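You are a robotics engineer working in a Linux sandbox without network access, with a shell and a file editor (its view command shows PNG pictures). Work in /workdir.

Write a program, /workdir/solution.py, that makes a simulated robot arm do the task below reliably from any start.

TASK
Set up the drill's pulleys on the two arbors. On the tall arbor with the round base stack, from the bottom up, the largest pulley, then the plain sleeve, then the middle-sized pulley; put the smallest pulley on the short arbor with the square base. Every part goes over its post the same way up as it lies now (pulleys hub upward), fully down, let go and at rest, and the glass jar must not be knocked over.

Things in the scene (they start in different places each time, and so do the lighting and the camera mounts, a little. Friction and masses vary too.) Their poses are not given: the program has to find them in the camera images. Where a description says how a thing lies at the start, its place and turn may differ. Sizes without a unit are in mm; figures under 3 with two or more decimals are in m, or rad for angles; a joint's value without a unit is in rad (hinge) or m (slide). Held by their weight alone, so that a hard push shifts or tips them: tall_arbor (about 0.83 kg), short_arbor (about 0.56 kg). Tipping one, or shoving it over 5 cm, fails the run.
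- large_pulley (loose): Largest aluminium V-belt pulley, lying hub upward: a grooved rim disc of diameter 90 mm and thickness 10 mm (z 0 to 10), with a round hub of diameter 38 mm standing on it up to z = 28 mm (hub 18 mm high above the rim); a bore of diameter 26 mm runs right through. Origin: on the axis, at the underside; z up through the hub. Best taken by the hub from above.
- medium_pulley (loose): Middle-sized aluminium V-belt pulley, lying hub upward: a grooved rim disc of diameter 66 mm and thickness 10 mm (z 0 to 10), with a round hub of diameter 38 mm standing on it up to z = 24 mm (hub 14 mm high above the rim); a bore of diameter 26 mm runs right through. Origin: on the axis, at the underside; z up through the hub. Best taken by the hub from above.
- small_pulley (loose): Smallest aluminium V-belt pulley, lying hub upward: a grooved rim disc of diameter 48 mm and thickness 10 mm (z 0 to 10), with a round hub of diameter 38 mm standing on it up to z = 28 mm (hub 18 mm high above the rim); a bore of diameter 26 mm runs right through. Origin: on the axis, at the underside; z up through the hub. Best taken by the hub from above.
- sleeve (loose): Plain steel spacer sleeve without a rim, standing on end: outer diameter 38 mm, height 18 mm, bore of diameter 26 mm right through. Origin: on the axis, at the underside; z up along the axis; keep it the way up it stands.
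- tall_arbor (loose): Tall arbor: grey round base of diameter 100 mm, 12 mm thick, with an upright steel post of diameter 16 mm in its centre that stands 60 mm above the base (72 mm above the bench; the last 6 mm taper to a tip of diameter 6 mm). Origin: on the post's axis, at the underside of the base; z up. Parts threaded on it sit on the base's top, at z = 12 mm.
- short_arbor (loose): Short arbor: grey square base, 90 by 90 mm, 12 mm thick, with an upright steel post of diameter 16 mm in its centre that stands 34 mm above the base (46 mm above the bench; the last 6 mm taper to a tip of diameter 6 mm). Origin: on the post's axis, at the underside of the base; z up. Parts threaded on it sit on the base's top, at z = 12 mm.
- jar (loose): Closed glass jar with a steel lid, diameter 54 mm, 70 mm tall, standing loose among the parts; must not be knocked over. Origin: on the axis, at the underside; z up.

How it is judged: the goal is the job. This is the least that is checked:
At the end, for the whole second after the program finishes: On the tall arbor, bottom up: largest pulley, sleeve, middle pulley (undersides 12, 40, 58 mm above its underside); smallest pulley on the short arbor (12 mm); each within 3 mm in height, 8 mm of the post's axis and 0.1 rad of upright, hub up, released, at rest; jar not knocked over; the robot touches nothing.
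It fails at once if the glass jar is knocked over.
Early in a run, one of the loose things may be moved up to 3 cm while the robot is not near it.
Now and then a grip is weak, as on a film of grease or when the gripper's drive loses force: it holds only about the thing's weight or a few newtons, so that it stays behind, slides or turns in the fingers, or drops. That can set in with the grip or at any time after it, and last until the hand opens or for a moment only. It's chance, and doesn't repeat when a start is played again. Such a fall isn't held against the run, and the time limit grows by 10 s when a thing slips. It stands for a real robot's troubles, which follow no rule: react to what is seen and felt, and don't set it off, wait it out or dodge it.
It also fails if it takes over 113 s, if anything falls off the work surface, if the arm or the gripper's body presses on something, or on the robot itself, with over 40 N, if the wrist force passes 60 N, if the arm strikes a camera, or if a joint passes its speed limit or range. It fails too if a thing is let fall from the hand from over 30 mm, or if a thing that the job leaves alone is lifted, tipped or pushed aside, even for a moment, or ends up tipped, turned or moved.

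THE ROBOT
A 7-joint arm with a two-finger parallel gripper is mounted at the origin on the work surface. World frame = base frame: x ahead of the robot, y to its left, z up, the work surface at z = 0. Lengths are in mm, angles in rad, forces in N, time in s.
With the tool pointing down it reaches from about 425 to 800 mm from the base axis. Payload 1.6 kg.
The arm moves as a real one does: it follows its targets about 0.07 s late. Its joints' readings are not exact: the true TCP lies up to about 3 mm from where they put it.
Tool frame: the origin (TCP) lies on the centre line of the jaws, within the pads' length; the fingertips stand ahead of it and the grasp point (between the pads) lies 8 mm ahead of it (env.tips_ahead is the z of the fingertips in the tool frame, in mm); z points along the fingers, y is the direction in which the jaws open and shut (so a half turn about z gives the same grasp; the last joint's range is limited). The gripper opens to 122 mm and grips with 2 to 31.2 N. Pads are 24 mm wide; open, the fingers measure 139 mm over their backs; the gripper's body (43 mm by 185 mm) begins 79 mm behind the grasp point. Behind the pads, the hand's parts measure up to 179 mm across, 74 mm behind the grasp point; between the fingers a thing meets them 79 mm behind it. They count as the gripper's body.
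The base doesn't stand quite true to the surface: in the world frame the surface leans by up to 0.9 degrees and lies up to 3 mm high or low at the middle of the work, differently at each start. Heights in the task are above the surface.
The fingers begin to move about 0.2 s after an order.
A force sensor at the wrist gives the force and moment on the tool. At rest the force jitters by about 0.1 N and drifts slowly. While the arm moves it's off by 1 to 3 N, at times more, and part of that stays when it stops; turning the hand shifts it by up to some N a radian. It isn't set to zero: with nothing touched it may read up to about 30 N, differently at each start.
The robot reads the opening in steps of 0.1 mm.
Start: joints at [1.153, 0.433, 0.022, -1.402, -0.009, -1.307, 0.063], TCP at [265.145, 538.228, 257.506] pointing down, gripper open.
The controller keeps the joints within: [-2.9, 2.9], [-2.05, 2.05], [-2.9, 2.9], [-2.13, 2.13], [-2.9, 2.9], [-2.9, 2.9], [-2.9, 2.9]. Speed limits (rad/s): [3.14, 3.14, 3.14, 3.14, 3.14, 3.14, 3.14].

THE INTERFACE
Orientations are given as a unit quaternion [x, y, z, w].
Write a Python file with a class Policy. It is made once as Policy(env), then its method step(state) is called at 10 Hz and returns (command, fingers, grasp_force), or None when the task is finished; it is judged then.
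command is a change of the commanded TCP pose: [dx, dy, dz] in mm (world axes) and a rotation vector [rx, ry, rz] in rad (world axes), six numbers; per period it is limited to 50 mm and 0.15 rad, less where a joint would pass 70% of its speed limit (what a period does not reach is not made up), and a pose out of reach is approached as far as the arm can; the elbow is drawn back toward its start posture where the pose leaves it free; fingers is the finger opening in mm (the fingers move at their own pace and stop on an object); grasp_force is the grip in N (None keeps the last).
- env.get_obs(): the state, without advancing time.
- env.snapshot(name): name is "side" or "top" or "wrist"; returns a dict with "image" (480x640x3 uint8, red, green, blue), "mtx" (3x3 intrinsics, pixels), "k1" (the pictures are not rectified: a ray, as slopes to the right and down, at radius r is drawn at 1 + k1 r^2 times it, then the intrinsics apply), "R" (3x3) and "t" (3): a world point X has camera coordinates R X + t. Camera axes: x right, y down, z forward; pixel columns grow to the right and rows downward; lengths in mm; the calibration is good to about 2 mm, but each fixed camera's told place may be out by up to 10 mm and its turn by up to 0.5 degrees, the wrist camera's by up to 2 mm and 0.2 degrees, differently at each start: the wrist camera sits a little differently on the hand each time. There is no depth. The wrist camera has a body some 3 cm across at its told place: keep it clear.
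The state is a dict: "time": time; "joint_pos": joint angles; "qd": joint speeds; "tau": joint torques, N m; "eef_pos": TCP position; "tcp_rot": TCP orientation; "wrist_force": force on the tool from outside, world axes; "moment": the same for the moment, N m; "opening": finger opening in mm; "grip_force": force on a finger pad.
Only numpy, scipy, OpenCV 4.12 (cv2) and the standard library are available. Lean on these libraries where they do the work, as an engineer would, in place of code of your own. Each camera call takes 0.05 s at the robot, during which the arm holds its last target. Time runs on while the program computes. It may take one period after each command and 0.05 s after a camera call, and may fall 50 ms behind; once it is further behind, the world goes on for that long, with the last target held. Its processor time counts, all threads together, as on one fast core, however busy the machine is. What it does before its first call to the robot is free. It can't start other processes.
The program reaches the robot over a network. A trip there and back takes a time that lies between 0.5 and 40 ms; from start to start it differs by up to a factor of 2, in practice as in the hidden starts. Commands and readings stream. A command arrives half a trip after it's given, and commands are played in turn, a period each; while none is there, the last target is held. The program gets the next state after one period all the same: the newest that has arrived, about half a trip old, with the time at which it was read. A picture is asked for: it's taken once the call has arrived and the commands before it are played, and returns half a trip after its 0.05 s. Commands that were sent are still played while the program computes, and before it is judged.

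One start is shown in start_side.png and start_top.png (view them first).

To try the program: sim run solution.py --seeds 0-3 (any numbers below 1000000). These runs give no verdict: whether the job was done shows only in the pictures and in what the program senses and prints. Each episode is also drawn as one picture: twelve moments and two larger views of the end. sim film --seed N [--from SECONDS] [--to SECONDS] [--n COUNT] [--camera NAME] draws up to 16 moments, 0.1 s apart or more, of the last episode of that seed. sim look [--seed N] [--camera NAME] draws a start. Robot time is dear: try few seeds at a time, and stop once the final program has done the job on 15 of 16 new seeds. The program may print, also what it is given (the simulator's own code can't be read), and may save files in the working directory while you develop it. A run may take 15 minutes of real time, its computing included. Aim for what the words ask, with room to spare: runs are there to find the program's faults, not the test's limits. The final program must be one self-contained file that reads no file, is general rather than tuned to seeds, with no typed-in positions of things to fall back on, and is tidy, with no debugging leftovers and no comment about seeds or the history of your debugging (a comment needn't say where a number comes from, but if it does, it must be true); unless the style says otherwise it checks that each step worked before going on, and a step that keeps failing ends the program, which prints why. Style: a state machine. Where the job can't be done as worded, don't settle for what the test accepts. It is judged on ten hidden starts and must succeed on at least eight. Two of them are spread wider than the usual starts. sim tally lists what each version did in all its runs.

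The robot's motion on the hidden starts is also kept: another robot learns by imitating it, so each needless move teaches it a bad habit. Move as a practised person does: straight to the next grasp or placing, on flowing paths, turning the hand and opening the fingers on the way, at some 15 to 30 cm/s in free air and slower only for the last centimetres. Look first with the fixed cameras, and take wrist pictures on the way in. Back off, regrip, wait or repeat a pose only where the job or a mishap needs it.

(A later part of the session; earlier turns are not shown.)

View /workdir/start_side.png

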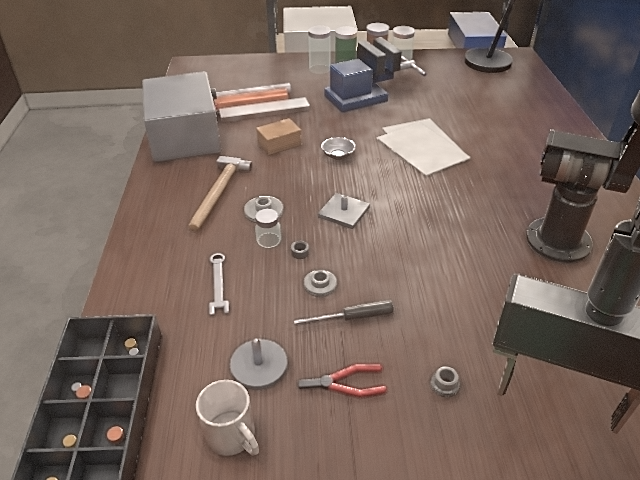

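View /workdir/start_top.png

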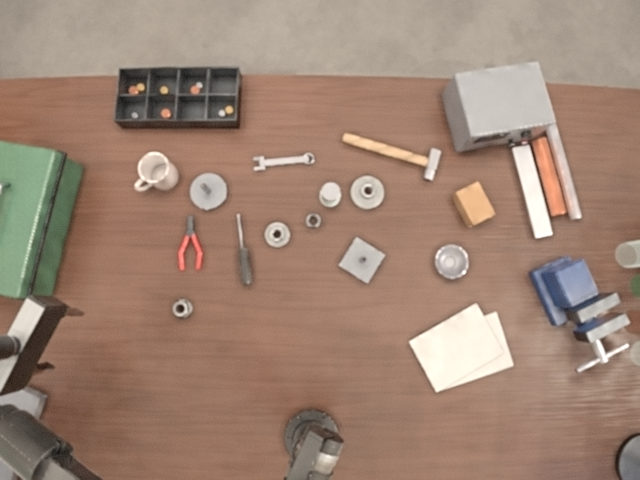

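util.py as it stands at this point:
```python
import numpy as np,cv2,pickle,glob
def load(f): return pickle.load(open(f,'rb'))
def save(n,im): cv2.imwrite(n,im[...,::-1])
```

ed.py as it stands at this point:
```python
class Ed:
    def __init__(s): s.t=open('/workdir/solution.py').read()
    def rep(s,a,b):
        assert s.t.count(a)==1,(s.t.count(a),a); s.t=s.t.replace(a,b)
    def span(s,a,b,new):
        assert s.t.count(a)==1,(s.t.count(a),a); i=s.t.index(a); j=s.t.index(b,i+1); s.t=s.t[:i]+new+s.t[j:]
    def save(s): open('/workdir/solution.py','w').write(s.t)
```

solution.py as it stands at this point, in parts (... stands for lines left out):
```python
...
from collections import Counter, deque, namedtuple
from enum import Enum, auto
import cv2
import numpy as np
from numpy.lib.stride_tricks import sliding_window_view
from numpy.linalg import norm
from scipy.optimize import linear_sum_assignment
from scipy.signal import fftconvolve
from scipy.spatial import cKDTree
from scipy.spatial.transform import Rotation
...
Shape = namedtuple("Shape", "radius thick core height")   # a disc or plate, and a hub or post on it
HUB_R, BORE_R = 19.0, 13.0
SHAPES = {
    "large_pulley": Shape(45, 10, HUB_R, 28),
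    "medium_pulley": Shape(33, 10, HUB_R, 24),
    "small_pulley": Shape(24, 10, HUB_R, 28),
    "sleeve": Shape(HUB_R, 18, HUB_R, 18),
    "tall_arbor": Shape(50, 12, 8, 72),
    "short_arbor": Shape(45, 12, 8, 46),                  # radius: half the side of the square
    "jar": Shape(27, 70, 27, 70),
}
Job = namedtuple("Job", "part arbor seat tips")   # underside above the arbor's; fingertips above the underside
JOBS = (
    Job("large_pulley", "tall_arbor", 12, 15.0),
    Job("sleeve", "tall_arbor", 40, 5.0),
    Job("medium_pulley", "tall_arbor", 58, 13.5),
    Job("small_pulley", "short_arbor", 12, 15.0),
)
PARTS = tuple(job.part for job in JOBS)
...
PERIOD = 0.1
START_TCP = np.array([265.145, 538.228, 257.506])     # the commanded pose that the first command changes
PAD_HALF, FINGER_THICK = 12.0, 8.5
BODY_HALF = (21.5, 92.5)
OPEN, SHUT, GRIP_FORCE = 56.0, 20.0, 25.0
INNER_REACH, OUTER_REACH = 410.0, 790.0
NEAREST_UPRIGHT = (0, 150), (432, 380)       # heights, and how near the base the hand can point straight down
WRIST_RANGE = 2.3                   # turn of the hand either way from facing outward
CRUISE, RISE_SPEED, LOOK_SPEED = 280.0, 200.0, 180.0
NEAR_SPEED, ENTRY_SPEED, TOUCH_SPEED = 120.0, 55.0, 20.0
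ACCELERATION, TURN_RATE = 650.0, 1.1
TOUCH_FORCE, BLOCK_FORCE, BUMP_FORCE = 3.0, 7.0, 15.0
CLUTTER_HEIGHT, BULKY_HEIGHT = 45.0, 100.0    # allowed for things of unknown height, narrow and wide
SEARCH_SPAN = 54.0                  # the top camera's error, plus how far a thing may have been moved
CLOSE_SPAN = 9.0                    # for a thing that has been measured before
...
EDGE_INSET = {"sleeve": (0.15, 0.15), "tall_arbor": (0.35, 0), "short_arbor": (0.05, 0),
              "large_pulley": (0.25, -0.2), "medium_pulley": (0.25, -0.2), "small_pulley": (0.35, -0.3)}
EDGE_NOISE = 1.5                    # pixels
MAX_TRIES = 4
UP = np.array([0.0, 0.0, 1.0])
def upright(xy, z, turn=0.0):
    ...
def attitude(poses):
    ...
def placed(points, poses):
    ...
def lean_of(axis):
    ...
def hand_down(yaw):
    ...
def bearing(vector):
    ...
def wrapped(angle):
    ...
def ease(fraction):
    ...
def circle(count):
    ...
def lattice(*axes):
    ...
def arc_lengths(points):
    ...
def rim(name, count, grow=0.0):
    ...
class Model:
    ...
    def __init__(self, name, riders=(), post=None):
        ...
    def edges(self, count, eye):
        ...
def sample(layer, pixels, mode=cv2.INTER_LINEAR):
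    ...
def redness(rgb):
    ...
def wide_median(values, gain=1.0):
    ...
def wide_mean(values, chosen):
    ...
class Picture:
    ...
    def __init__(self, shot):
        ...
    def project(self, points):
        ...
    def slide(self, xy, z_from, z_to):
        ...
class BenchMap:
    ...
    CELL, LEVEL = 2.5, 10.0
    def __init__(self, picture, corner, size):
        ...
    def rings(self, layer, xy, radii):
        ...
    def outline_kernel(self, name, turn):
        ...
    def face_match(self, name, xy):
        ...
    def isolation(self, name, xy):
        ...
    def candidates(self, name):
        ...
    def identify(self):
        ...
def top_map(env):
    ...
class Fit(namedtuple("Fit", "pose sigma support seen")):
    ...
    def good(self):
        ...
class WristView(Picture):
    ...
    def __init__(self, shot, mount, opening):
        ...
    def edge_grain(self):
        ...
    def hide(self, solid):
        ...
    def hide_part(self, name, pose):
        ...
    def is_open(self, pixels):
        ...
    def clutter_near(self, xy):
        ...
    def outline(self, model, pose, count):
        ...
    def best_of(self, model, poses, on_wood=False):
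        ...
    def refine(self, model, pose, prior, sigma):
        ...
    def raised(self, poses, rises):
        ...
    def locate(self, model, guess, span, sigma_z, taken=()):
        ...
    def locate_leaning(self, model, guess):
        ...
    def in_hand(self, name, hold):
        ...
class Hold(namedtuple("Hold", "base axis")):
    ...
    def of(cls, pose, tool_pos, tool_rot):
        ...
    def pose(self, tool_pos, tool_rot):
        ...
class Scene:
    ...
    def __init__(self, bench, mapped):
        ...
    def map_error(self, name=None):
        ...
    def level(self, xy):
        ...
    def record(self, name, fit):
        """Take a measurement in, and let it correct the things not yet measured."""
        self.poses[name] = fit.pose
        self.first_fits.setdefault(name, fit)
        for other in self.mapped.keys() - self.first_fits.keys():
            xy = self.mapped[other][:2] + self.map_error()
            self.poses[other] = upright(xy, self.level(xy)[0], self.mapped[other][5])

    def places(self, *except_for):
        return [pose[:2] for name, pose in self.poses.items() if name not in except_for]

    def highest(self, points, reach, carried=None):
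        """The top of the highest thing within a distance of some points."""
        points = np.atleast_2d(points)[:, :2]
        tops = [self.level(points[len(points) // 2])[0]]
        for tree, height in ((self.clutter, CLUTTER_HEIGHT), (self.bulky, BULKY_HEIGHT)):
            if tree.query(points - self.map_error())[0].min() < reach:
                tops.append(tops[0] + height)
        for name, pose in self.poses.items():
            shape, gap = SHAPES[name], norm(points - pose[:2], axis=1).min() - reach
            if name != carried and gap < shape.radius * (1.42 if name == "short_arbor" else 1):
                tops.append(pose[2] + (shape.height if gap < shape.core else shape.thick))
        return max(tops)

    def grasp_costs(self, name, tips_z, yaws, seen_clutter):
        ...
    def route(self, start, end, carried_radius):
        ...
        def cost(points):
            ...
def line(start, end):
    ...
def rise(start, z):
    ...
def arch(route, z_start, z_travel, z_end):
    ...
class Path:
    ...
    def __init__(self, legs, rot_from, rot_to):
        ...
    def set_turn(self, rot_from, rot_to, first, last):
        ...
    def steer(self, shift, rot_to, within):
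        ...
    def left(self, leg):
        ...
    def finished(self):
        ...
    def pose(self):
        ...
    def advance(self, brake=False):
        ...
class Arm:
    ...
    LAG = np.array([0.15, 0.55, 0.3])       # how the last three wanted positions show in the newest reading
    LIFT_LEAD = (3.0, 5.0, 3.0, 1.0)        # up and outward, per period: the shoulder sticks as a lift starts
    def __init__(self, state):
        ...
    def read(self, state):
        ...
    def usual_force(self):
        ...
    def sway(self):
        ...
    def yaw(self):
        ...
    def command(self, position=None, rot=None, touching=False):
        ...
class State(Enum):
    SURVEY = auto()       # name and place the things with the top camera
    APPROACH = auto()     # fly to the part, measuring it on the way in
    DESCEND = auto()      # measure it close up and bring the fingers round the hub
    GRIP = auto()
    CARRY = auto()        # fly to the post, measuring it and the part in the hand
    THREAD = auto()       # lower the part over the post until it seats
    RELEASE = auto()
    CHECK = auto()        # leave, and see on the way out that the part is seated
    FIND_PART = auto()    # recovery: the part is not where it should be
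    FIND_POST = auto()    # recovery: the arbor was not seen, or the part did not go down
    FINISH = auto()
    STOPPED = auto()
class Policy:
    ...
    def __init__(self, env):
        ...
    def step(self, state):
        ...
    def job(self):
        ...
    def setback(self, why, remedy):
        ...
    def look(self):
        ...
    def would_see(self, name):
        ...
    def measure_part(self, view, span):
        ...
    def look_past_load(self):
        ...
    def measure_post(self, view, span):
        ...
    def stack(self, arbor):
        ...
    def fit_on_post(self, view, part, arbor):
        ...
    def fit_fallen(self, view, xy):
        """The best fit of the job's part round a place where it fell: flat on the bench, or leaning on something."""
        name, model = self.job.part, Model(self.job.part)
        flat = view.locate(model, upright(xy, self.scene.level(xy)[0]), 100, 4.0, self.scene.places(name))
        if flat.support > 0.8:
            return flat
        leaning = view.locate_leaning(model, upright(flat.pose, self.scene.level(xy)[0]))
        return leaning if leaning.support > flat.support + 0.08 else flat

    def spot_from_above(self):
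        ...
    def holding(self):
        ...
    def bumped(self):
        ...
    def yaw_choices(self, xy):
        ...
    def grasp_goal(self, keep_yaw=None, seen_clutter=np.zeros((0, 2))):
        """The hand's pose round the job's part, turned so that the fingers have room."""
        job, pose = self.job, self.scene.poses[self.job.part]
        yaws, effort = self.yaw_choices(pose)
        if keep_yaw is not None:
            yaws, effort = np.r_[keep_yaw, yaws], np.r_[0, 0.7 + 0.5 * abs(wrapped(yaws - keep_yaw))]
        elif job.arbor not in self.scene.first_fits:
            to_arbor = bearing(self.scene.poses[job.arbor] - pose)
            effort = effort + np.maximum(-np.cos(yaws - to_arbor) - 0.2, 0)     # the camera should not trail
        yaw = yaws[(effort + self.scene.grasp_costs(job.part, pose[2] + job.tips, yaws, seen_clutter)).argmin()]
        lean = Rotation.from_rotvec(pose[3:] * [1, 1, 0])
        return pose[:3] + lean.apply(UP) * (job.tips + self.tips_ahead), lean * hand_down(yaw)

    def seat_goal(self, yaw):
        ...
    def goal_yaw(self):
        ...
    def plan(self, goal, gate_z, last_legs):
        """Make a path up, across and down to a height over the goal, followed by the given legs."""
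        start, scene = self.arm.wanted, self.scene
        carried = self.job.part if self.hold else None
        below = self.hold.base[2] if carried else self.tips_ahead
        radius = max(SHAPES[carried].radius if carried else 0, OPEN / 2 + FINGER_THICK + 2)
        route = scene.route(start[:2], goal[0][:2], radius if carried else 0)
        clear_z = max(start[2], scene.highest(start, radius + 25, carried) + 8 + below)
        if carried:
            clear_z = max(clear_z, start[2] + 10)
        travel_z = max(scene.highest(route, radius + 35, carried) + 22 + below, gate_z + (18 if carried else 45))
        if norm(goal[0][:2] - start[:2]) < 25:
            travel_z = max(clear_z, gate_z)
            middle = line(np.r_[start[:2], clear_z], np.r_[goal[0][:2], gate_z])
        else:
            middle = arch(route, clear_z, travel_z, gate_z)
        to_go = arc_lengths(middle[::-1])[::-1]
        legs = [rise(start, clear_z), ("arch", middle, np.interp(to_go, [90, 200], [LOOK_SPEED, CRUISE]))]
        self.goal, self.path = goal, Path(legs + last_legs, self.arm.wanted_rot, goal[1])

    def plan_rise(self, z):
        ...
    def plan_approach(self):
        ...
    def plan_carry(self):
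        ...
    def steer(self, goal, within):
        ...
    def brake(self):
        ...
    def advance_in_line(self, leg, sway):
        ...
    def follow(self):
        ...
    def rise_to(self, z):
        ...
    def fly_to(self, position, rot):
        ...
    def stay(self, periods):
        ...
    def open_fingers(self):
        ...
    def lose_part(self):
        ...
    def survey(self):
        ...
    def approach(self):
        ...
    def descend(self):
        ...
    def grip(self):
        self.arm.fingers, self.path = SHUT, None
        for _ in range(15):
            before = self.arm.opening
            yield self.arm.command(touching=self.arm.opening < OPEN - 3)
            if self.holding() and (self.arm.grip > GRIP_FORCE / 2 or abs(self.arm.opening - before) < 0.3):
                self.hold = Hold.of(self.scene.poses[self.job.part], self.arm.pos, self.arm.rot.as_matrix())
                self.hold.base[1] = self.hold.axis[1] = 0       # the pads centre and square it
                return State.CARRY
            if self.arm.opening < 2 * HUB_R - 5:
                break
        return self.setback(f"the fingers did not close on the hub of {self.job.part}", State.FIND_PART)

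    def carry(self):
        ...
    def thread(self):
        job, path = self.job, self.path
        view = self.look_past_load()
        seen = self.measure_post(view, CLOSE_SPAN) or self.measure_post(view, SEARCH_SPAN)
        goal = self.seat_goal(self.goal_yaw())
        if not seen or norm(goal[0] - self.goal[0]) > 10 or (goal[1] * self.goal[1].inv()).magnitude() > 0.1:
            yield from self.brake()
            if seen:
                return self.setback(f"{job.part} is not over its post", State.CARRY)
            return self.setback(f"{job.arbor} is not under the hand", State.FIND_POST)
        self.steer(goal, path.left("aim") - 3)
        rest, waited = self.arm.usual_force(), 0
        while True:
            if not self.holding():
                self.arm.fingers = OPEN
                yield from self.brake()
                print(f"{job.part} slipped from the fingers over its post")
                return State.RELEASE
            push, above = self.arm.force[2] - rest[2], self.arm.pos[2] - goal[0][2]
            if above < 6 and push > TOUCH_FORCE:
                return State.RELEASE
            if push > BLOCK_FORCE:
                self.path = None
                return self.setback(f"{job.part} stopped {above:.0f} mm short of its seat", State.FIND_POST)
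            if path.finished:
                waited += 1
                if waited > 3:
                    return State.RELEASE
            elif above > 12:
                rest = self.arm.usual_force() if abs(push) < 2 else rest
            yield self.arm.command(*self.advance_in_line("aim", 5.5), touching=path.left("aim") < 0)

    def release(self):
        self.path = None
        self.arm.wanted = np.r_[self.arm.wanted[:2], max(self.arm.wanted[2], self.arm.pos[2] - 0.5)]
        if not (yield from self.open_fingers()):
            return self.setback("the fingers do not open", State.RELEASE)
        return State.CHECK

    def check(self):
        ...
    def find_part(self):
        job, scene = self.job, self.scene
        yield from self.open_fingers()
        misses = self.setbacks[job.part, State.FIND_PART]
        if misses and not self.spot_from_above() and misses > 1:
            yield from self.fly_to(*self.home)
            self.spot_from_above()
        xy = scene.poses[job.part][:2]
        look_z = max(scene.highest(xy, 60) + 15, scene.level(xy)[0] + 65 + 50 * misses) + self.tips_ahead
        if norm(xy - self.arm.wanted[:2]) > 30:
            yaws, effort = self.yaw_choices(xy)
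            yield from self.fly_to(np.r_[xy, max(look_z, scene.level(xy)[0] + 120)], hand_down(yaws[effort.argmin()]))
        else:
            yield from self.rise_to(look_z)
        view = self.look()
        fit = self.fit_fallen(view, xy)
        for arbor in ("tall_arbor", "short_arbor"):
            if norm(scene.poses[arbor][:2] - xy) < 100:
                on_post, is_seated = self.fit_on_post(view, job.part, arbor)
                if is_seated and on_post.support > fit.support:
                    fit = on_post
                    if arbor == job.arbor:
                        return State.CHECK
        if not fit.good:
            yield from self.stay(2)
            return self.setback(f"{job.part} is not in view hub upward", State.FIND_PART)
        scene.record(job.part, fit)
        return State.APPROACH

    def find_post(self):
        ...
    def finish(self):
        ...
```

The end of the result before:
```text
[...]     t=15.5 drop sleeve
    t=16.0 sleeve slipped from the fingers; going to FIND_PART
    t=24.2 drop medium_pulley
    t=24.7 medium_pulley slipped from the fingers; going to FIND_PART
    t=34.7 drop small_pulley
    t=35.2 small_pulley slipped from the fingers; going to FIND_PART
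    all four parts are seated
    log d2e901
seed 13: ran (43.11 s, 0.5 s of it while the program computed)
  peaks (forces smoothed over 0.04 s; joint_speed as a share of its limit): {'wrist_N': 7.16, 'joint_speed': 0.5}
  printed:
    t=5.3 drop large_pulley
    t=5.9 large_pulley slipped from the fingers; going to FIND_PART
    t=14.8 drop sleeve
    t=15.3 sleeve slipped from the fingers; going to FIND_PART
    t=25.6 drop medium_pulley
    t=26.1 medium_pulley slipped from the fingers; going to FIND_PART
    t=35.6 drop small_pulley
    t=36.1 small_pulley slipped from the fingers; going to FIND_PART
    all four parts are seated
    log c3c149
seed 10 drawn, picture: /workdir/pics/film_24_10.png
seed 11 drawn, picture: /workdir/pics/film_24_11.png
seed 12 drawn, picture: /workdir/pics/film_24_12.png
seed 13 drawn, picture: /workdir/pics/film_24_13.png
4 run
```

```bash
cd /workdir; python3 ana.py 72cd11 | awk '$1>38' | head -50; python3 -c "
from util import *
d=load('data/r72cd11.pkl');o=[p[1]['image'] for p in d['pics'] if p[2]>38.5][:9];save('m0.png',np.vstack([np.hstack(o[i:i+3]) for i in (0,3,6)]))"
```

View /workdir/m0.png

```text
 38.8 FIND_PART locate   small_pulley  [ 569.4 -376.3    0.6] [0. 0.] [0.8 1.6 3.5] sup 0.14 seen 0.97 dt 0.060 d [ 13.6 -68.6   0.2]
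 38.8 FIND_PART locate_leaning small_pulley  [ 568.3 -364.1    4.9] [26.7 33.9] [1.3 3.3 7.4] sup 0.17 seen 1.00 dt 0.064 d [-1.2 12.2  4.6]
 38.8 FIND_PART locate   small_pulley  [ 539.2 -337.8   11.9] [ 0. -0.] [1.3 1.1 2.5] sup 0.20 seen 1.00 dt 0.012 d [-13.9   7.9  -0.5]
 40.7 FIND_PART locate   small_pulley  [ 534.  -170.1   -2.9] [-0.  0.] [0.8 0.4 2.5] sup 0.51 seen 1.00 dt 0.092 d [-4.1  3.  -3.1]
 40.7 FIND_PART locate_leaning small_pulley  [ 532.5 -170.4   16.1] [-6.  19.4] [0.7 0.4 1.7] sup 0.58 seen 1.00 dt 0.212 d [-1.5 -0.3 15.8]
 48.8 FIND_PART locate   small_pulley  [ 536.4 -170.3   -0.8] [-0.  0.] [0.3 0.8 2.8] sup 0.48 seen 1.00 dt 0.060 d [-1.7  2.8 -1. ]
 48.8 FIND_PART locate_leaning small_pulley  [ 535.9 -172.5   15.5] [-15.6   4.5] [0.4 0.7 2.2] sup 0.59 seen 1.00 dt 0.096 d [-0.5 -2.2 15.2]
 48.8 APPROACH  locate   small_pulley  [ 535.9 -172.6   15.5] [-15.6   4.5] [0.3 0.5 1.7] sup 0.61 seen 1.00 dt 0.024 d [-0.  -0.1 -0. ]
 49.9 DESCEND   locate   small_pulley  [ 537.9 -169.2   14.2] [-15.6   4.5] [0.8 0.7 1.4] sup 0.35 seen 0.98 dt 0.008 d [ 2.   3.3 -1.3]
 51.1 FIND_PART locate   small_pulley  [ 530.9 -173.9    0.1] [ 0. -0.] [0.9 1.  2.8] sup 0.37 seen 1.00 dt 0.108 d [-7.1 -0.7 -0.1]
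 51.1 FIND_PART locate_leaning small_pulley  [ 533.2 -171.    17.3] [-16.1  17.6] [0.7 0.7 1.9] sup 0.61 seen 1.00 dt 0.108 d [ 2.3  2.8 17.1]
 51.1 APPROACH  locate   small_pulley  [ 533.2 -171.1   17.2] [-16.1  17.6] [0.5 0.5 1.6] sup 0.64 seen 1.00 dt 0.036 d [-0.  -0.1 -0.1]
 51.9 DESCEND   locate   small_pulley  [ 536.8 -169.    16. ] [-16.   17.6] [0.9 0.6 1.4] sup 0.34 seen 1.00 dt 0.008 d [ 3.6  2.1 -1.2]
 53.0 FIND_PART locate   small_pulley  [ 532.6 -171.     1.3] [-0.  0.] [1.3 0.9 3.3] sup 0.29 seen 1.00 dt 0.072 d [-5.5  2.1  1. ]
 53.0 FIND_PART locate_leaning small_pulley  [ 531.7 -171.3   14.9] [-14.7  23.8] [1.  0.7 1.9] sup 0.64 seen 1.00 dt 0.184 d [-0.9 -0.2 14.6]
 53.0 APPROACH  locate   small_pulley  [ 531.5 -171.4   14.4] [-14.7  23.8] [0.8 0.6 1.6] sup 0.64 seen 1.00 dt 0.040 d [-0.2 -0.1 -0.4]
 54.0 DESCEND   locate   small_pulley  [ 532.  -170.7   15.7] [-14.7  23.8] [0.9 0.6 1.3] sup 0.41 seen 1.00 dt 0.016 d [0.6 0.7 1.3]
 55.1 FIND_PART locate   small_pulley  [ 532.5 -170.6    3.6] [0. 0.] [1.1 0.7 2.2] sup 0.42 seen 1.00 dt 0.100 d [-5.5  2.5  3.4]
 55.1 FIND_PART locate_leaning small_pulley  [ 532.  -170.9   11.5] [-8.3 13.8] [1.2 0.9 2.6] sup 0.50 seen 1.00 dt 0.112 d [-0.5 -0.3 11.3]
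 56.0 FIND_PART locate   small_pulley  [ 533.6 -169.7   -1.3] [-0. -0.] [1.4 0.8 3. ] sup 0.42 seen 1.00 dt 0.060 d [-4.5  3.4 -1.6]
 56.0 FIND_PART locate_leaning small_pulley  [ 528.2 -173.    14.7] [-12.   20.9] [1.3 0.8 3.3] sup 0.53 seen 1.00 dt 0.068 d [-5.4 -3.3 14.4]
38.6 FIND_PART pos-goal [ 0.3 16.2 79.5] F [ 0.4 -0.9  0.1] op 40.6 g 0.0 trim [0.5 0.6 0.2]
48.8 APPROACH pos-goal [1.5 0.7 1.6] F [ 0.4 -0.2  0.3] op 56.0 g 0.0 trim [0.2 0.1 0.1]
49.9 DESCEND pos-goal [ 1.9  2.3 46.1] F [ 0.6  0.2 -0.2] op 56.0 g 0.0 trim [ 0.2 -0.1  0.1]
50.1 FIND_PART pos-goal [ 3.2  7.6 33.8] F [1.  0.7 0.6] op 56.0 g 0.0 trim [ 0.1 -0.5  0.1]
51.1 APPROACH pos-goal [  0.    1.3 135.1] F [0.4 0.3 0.5] op 56.0 g 0.0 trim [0.1 0.2 0.1]
51.9 DESCEND pos-goal [-0.4  0.8 50.3] F [ 0.4  0.2 -0.3] op 56.0 g 0.0 trim [-0.   0.2  0.1]
52.1 FIND_PART pos-goal [-0.5  0.4 40.5] F [-0.3  0.3  0.4] op 56.0 g 0.0 trim [-0.   0.2  0.1]
53.0 APPROACH pos-goal [  0.3   0.6 135.6] F [0.1 0.2 0.6] op 56.0 g 0.0 trim [-0.4  0.2  0.1]
54.0 DESCEND pos-goal [-2.8  0.  53.1] F [-0.2  0.2 -1.3] op 56.0 g 0.0 trim [-0.3  0.2  0.1]
54.1 FIND_PART pos-goal [-0.6  0.2 42.7] F [ 0.7 -0.3  1. ] op 56.0 g 0.0 trim [-0.3  0.2  0.1]
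56.3 STOPPED pos-goal [ -0.    0.5 190.2] F [ 0.3  0.3 -0. ] op 56.0 g 0.0 trim [-0.5  0.2  0.1]
cpu max [0.325, 0.341, 0.378, 0.381, 0.393]
```

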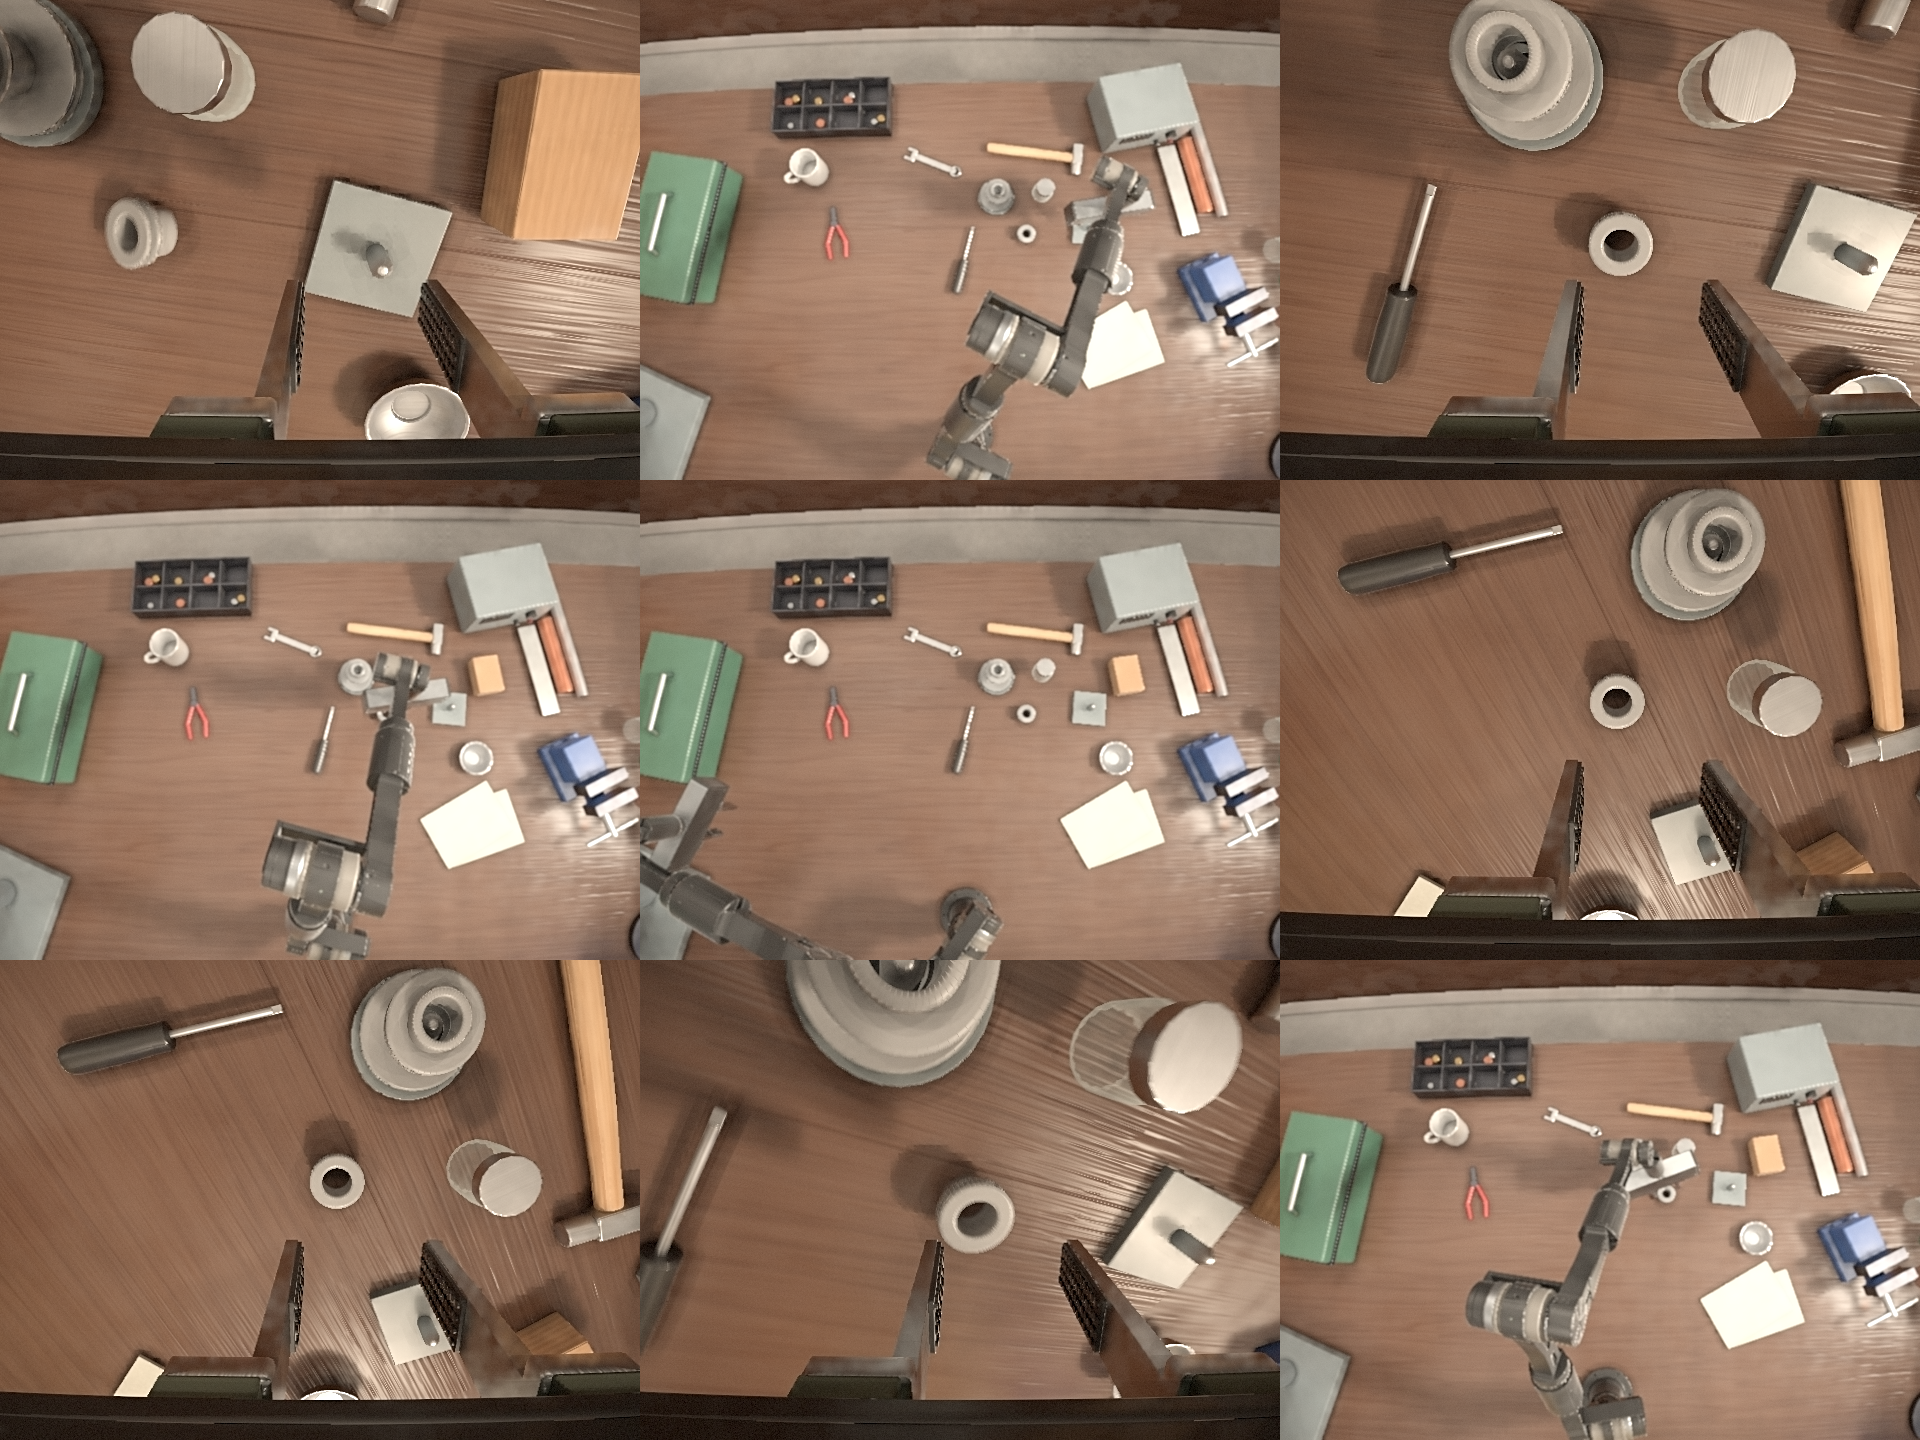

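```bash
cd /workdir; python3 - <<'E'
from ed import Ed
e=Ed()
e.rep('leaning.support > flat.support + 0.08','leaning.support > max(flat.support + 0.08, 0.72)')
e.rep('''        elif job.arbor not in self.scene.first_fits:''','''        elif job.part == "large_pulley":      # it hides much of its arbor from a camera that trails behind it''')
e.rep('''     # the camera should not trail''','')
e.rep('''        if carried:
            clear_z = max(clear_z, start[2] + 10)
''','')
e.rep('''        if norm(goal[0][:2] - start[:2]) < 25:
            travel_z = max(clear_z, gate_z)
''','''        if clear_z > start[2]:
            travel_z = max(travel_z, clear_z + 22)
        if norm(goal[0][:2] - start[:2]) < 25:
''')
e.span('        self.first_fits.setdefault(name, fit)','    def places','''        self.first_fits.setdefault(name, fit)
        self.place_unmeasured()

    def unmeasured(self):
        return [name for name in self.mapped if name not in self.first_fits]

    def place_unmeasured(self):
        for name in self.unmeasured():
            xy = self.mapped[name][:2] + self.map_error()
            self.poses[name] = upright(xy, self.level(xy)[0], self.mapped[name][5])

    def follow_moves(self, bench):
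        """Take from a new top picture the places of things that have plainly been moved a little."""
        for name in self.unmeasured():
            for score, xy, turn in bench.candidates(name)[:2]:
                if score > 0.45 and norm(xy - self.mapped[name][:2]) < 40:
                    self.mapped[name] = upright(xy, 0.0, turn)
                    break
        self.place_unmeasured()

''')
e.rep('''        self.arm.fingers, self.path = SHUT, None
''','''        self.arm.fingers, self.path = SHUT, None
        yield self.arm.command()
        self.scene.follow_moves(top_map(self.env))      # while the fingers get going
''')
e.rep('''        if not (yield from self.open_fingers()):''','''        self.arm.fingers = OPEN
        yield self.arm.command(touching=True)
        self.scene.follow_moves(top_map(self.env))      # while the fingers get going
        if not (yield from self.open_fingers()):''')
e.rep('''        scene.record(job.part, fit)
        return State.APPROACH''','''        scene.record(job.part, fit)
        del self.setbacks[job.part, State.FIND_PART]
        return State.APPROACH''')
e.save()
E
cat > tilt_tail.py <<'E'

_Q = Policy
class Policy(_Q):
    def grasp_goal(s, *a, **k):
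        p, r = super().grasp_goal(*a, **k)
        return p, r * Rotation.from_euler('y', {'sleeve': .4, 'large_pulley': -.25, 'medium_pulley': .2, 'small_pulley': -.3}[s.job.part])
    def grip(s):
        n = yield from super().grip()
        if s.hold: print('true', s.hold); s.hold = Hold(np.array([0, 0, s.job.tips + 19.]), np.array([0, 0, -1.]))
        return n
    def release(s):
        print('measured', s.hold); return (yield from super().release())
    def finish(s):
        yield from s.follow()
        for xy in ([395, 20], [330, 215]):
            yield from s.fly_to(np.r_[xy, 130.], hand_down(0))
            s.path = Path([('d', line(s.arm.wanted, np.r_[xy, 45.]), 100)], hand_down(0), hand_down(0)); yield from s.follow(); yield from s.stay(6)
            print('reach', s.arm.pos - s.arm.wanted, s.arm.rot.apply(UP) * 100, _LOG['log'][-1][0]['joint_pos'][3] * 100)
        return State.STOPPED
E
cat solution.py dbg_tail.py tilt_tail.py > fault.py; sim run fault.py --seeds 2; python3 ana.py 75680f | head -30
```

View /workdir/m.png

```text
seed 2: ran (39.85 s, 0.06 s of it while the program computed)
  peaks (forces smoothed over 0.04 s; joint_speed as a share of its limit): {'wrist_N': 6.85, 'joint_speed': 0.38}
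  printed:
    true Hold(base=array([ 8.8,  0. , 33.5]), axis=array([-0.2,  0. , -1. ]))
    measured Hold(base=array([ 9.4,  0.7, 32.9]), axis=array([-0.3, -0. , -1. ]))
    true Hold(base=array([-11.6,   0. ,  22. ]), axis=array([ 0.4,  0. , -0.9]))
    t=13.8 sleeve is not over its post; going to CARRY
    measured Hold(base=array([-7.8,  0.6, 21.6]), axis=array([ 0.2, -0. , -1. ]))
    true Hold(base=array([-6.8,  0. , 32.8]), axis=array([ 0.2,  0. , -1. ]))
    t=20.4 medium_pulley is not over its post; going to CARRY
    measured Hold(base=array([-6.5,  0.9, 33.1]), axis=array([ 0.2, -0. , -1. ]))
    true Hold(base=array([10.7,  0. , 33.5]), axis=array([-0.3,  0. , -1. ]))
    measured Hold(base=array([11.8,  0.7, 32. ]), axis=array([-0.3, -0. , -0.9]))
    reach [-0.2  0.1  1. ] [ -6.9  -0.4 -99.8] -209.29226188881285
    reach [-0.2 -0.   1. ] [ -6.3  -4.1 -99.7] -210.50139027385308
    log 75680f
seed 2 drawn, picture: /workdir/pics/film_25_2.png
1 run
  2.0 APPROACH  locate   large_pulley  [485.9 189.4   1.8] [ 0. -0.] [0.2 0.6 0.8] sup 0.92 seen 0.86 dt 0.024 d [-9.1 -3.1  1.8]
  2.5 DESCEND   locate   large_pulley  [485.5 189.2   1.1] [ 0.1 -0. ] [0.2 0.3 0.5] sup 0.93 seen 0.97 dt 0.016 d [-0.5 -0.3 -0.7]
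  4.3 CARRY     in_hand  large_pulley  [527.6 211.3 101.1] [ 7.1 -3.6] [0.2 0.4 0.5] sup 0.89 seen 0.73 dt 0.036 [ 9.4  0.7 32.8] was [ 0.  0. 34.]
  4.3 CARRY     locate   tall_arbor    [610.1 250.9   3.4] [ 0. -0.] [0.3 0.2 0.7] sup 1.00 seen 1.00 dt 0.028 d [-0.8  1.5  1.8]
  4.9 THREAD    in_hand  large_pulley  [605.2 243.3 102.1] [ 1.  -0.7] [0.2 0.3 0.4] sup 0.90 seen 0.73 dt 0.016 [ 9.4  0.7 32.9] was [ 9.4  0.7 32.8]
  4.9 THREAD    locate   tall_arbor    [610.  250.1   3. ] [ 0. -0.] [0.3 0.3 1. ] sup 1.00 seen 0.58 dt 0.008 d [-0.1 -0.8 -0.4]
  6.8 CHECK     locate   large_pulley  [610.2 251.   15.1] [ 0. -0.] [0.2 0.4 0.6] sup 0.75 seen 0.89 dt 0.012 d [0.2 0.8 0.1]
  9.1 APPROACH  locate   sleeve        [ 488.8 -242.    -3.3] [ 0. -0.] [0.2 0.5 1.8] sup 1.00 seen 1.00 dt 0.040 d [ 0.8  2.8 -3.6]
  9.5 DESCEND   locate   sleeve        [ 488.1 -241.7   -3.3] [ 0. -0.] [0.2 0.2 1.2] sup 0.92 seen 1.00 dt 0.012 d [-0.7  0.3 -0. ]
 13.5 THREAD    in_hand  sleeve        [596.5 228.5 107.4] [-10.7   4.7] [1.  1.9 1.8] sup 0.89 seen 0.72 dt 0.020 [-7.7  0.5 21.4] was [ 0.  0. 24.]
 13.5 THREAD    locate   tall_arbor    [610.8 250.6   2.8] [ 0. -0.] [0.2 0.2 0.7] sup 0.91 seen 0.93 dt 0.008 d [ 0.8  0.5 -0.2]
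 13.8 THREAD    in_hand  sleeve        [606.2 238.6  97.8] [-11.1   4.6] [0.3 0.6 1. ] sup 0.85 seen 0.71 dt 0.004 [-7.8  0.6 21.6] was [-7.7  0.5 21.4]
 13.8 THREAD    locate   tall_arbor    [610.4 250.2   2.6] [ 0. -0.] [0.2 0.2 0.7] sup 0.86 seen 0.88 dt 0.012 d [-0.4 -0.5 -0.2]
 15.8 CHECK     locate   sleeve        [610.8 248.9  42. ] [ 0. -0.] [0.2 0.5 1.4] sup 0.89 seen 1.00 dt 0.008 d [ 0.4 -1.2 -0.6]
 17.0 APPROACH  locate   medium_pulley [514.5  39.8  -0.1] [ 0. -0.] [0.2 0.6 1.2] sup 0.94 seen 0.84 dt 0.040 d [ 1.   1.4 -0.6]
 17.4 DESCEND   locate   medium_pulley [514.3  39.7  -1.1] [ 0. -0.] [0.2 0.3 0.9] sup 0.95 seen 0.94 dt 0.008 d [-0.2 -0.1 -1. ]
 20.3 THREAD    in_hand  medium_pulley [607.2 237.   98.7] [-10.2   1.9] [0.5 0.8 1. ] sup 0.88 seen 0.64 dt 0.024 [-6.6  0.9 33.2] was [ 0.   0.  32.5]
 20.3 THREAD    locate   tall_arbor    [610.9 250.7   2.3] [ 0. -0.] [0.2 0.3 0.8] sup 0.70 seen 0.52 dt 0.012 d [ 0.5  0.5 -0.3]
 20.4 THREAD    in_hand  medium_pulley [606.6 240.7  93.3] [-10.7   2.6] [0.2 0.5 0.8] sup 0.78 seen 0.64 dt 0.016 [-6.5  0.9 33.1] was [-6.6  0.9 33.2]
 20.4 THREAD    locate   tall_arbor    [610.7 250.2   1.8] [ 0. -0.] [0.2 0.3 0.9] sup 0.77 seen 0.42 dt 0.008 d [-0.2 -0.5 -0.5]
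 22.5 CHECK     locate   medium_pulley [613.7 248.9  58.6] [-0. -0.] [0.1 0.3 0.8] sup 0.95 seen 0.86 dt 0.016 d [ 3.  -1.3 -1.2]
 24.6 APPROACH  locate   small_pulley  [ 551.7 -308.4   -3.6] [ 0. -0.] [0.2 1.1 1.4] sup 0.91 seen 1.00 dt 0.020 d [ 3.1 -0.  -0.5]
 25.2 DESCEND   locate   small_pulley  [ 551.1 -307.8   -4.1] [ 0. -0.] [0.1 0.6 0.9] sup 0.90 seen 1.00 dt 0.012 d [-0.6  0.6 -0.4]
 28.4 CARRY     in_hand  small_pulley  [732.3  -2.7  87.9] [16.3 -2.1] [0.5 1.1 1.4] sup 0.79 seen 0.71 dt 0.036 [10.9  0.9 33.7] was [ 0.  0. 34.]
 28.4 CARRY     locate   short_arbor   [687.   73.6   0.5] [ 0. -0.] [0.2 0.2 0.7] sup 1.00 seen 1.00 dt 0.032 d [-1.8 -0.5 -0.7]
 28.9 THREAD    in_hand  small_pulley  [695.3  77.4  85.3] [ 3.3 -1. ] [0.2 0.9 0.9] sup 0.83 seen 0.71 dt 0.016 [11.8  0.7 32. ] was [10.9  0.9 33.7]
 28.9 THREAD    locate   short_arbor   [687.   73.3  -0.1] [ 0. -0.] [0.2 0.4 0.8] sup 1.00 seen 0.75 dt 0.016 d [-0.  -0.3 -0.6]
 30.8 CHECK     locate   small_pulley  [687.2  72.6  11.7] [0. 0.] [0.2 0.9 1. ] sup 0.69 seen 1.00 dt 0.008 d [ 0.2 -0.7 -0.2]
2.5 DESCEND pos-goal [ 3.3 -2.8 48.1] F [ 0.5 -1.8 -0.1] op 56.0 g 0.0 trim [ 0.3 -0.3  0.9]
3.1 GRIP pos-goal [-0.2  0.3  1.7] F [-0.1 -0.1 -0.2] op 56.0 g 0.0 trim [ 0.3 -0.3  0.9]
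```

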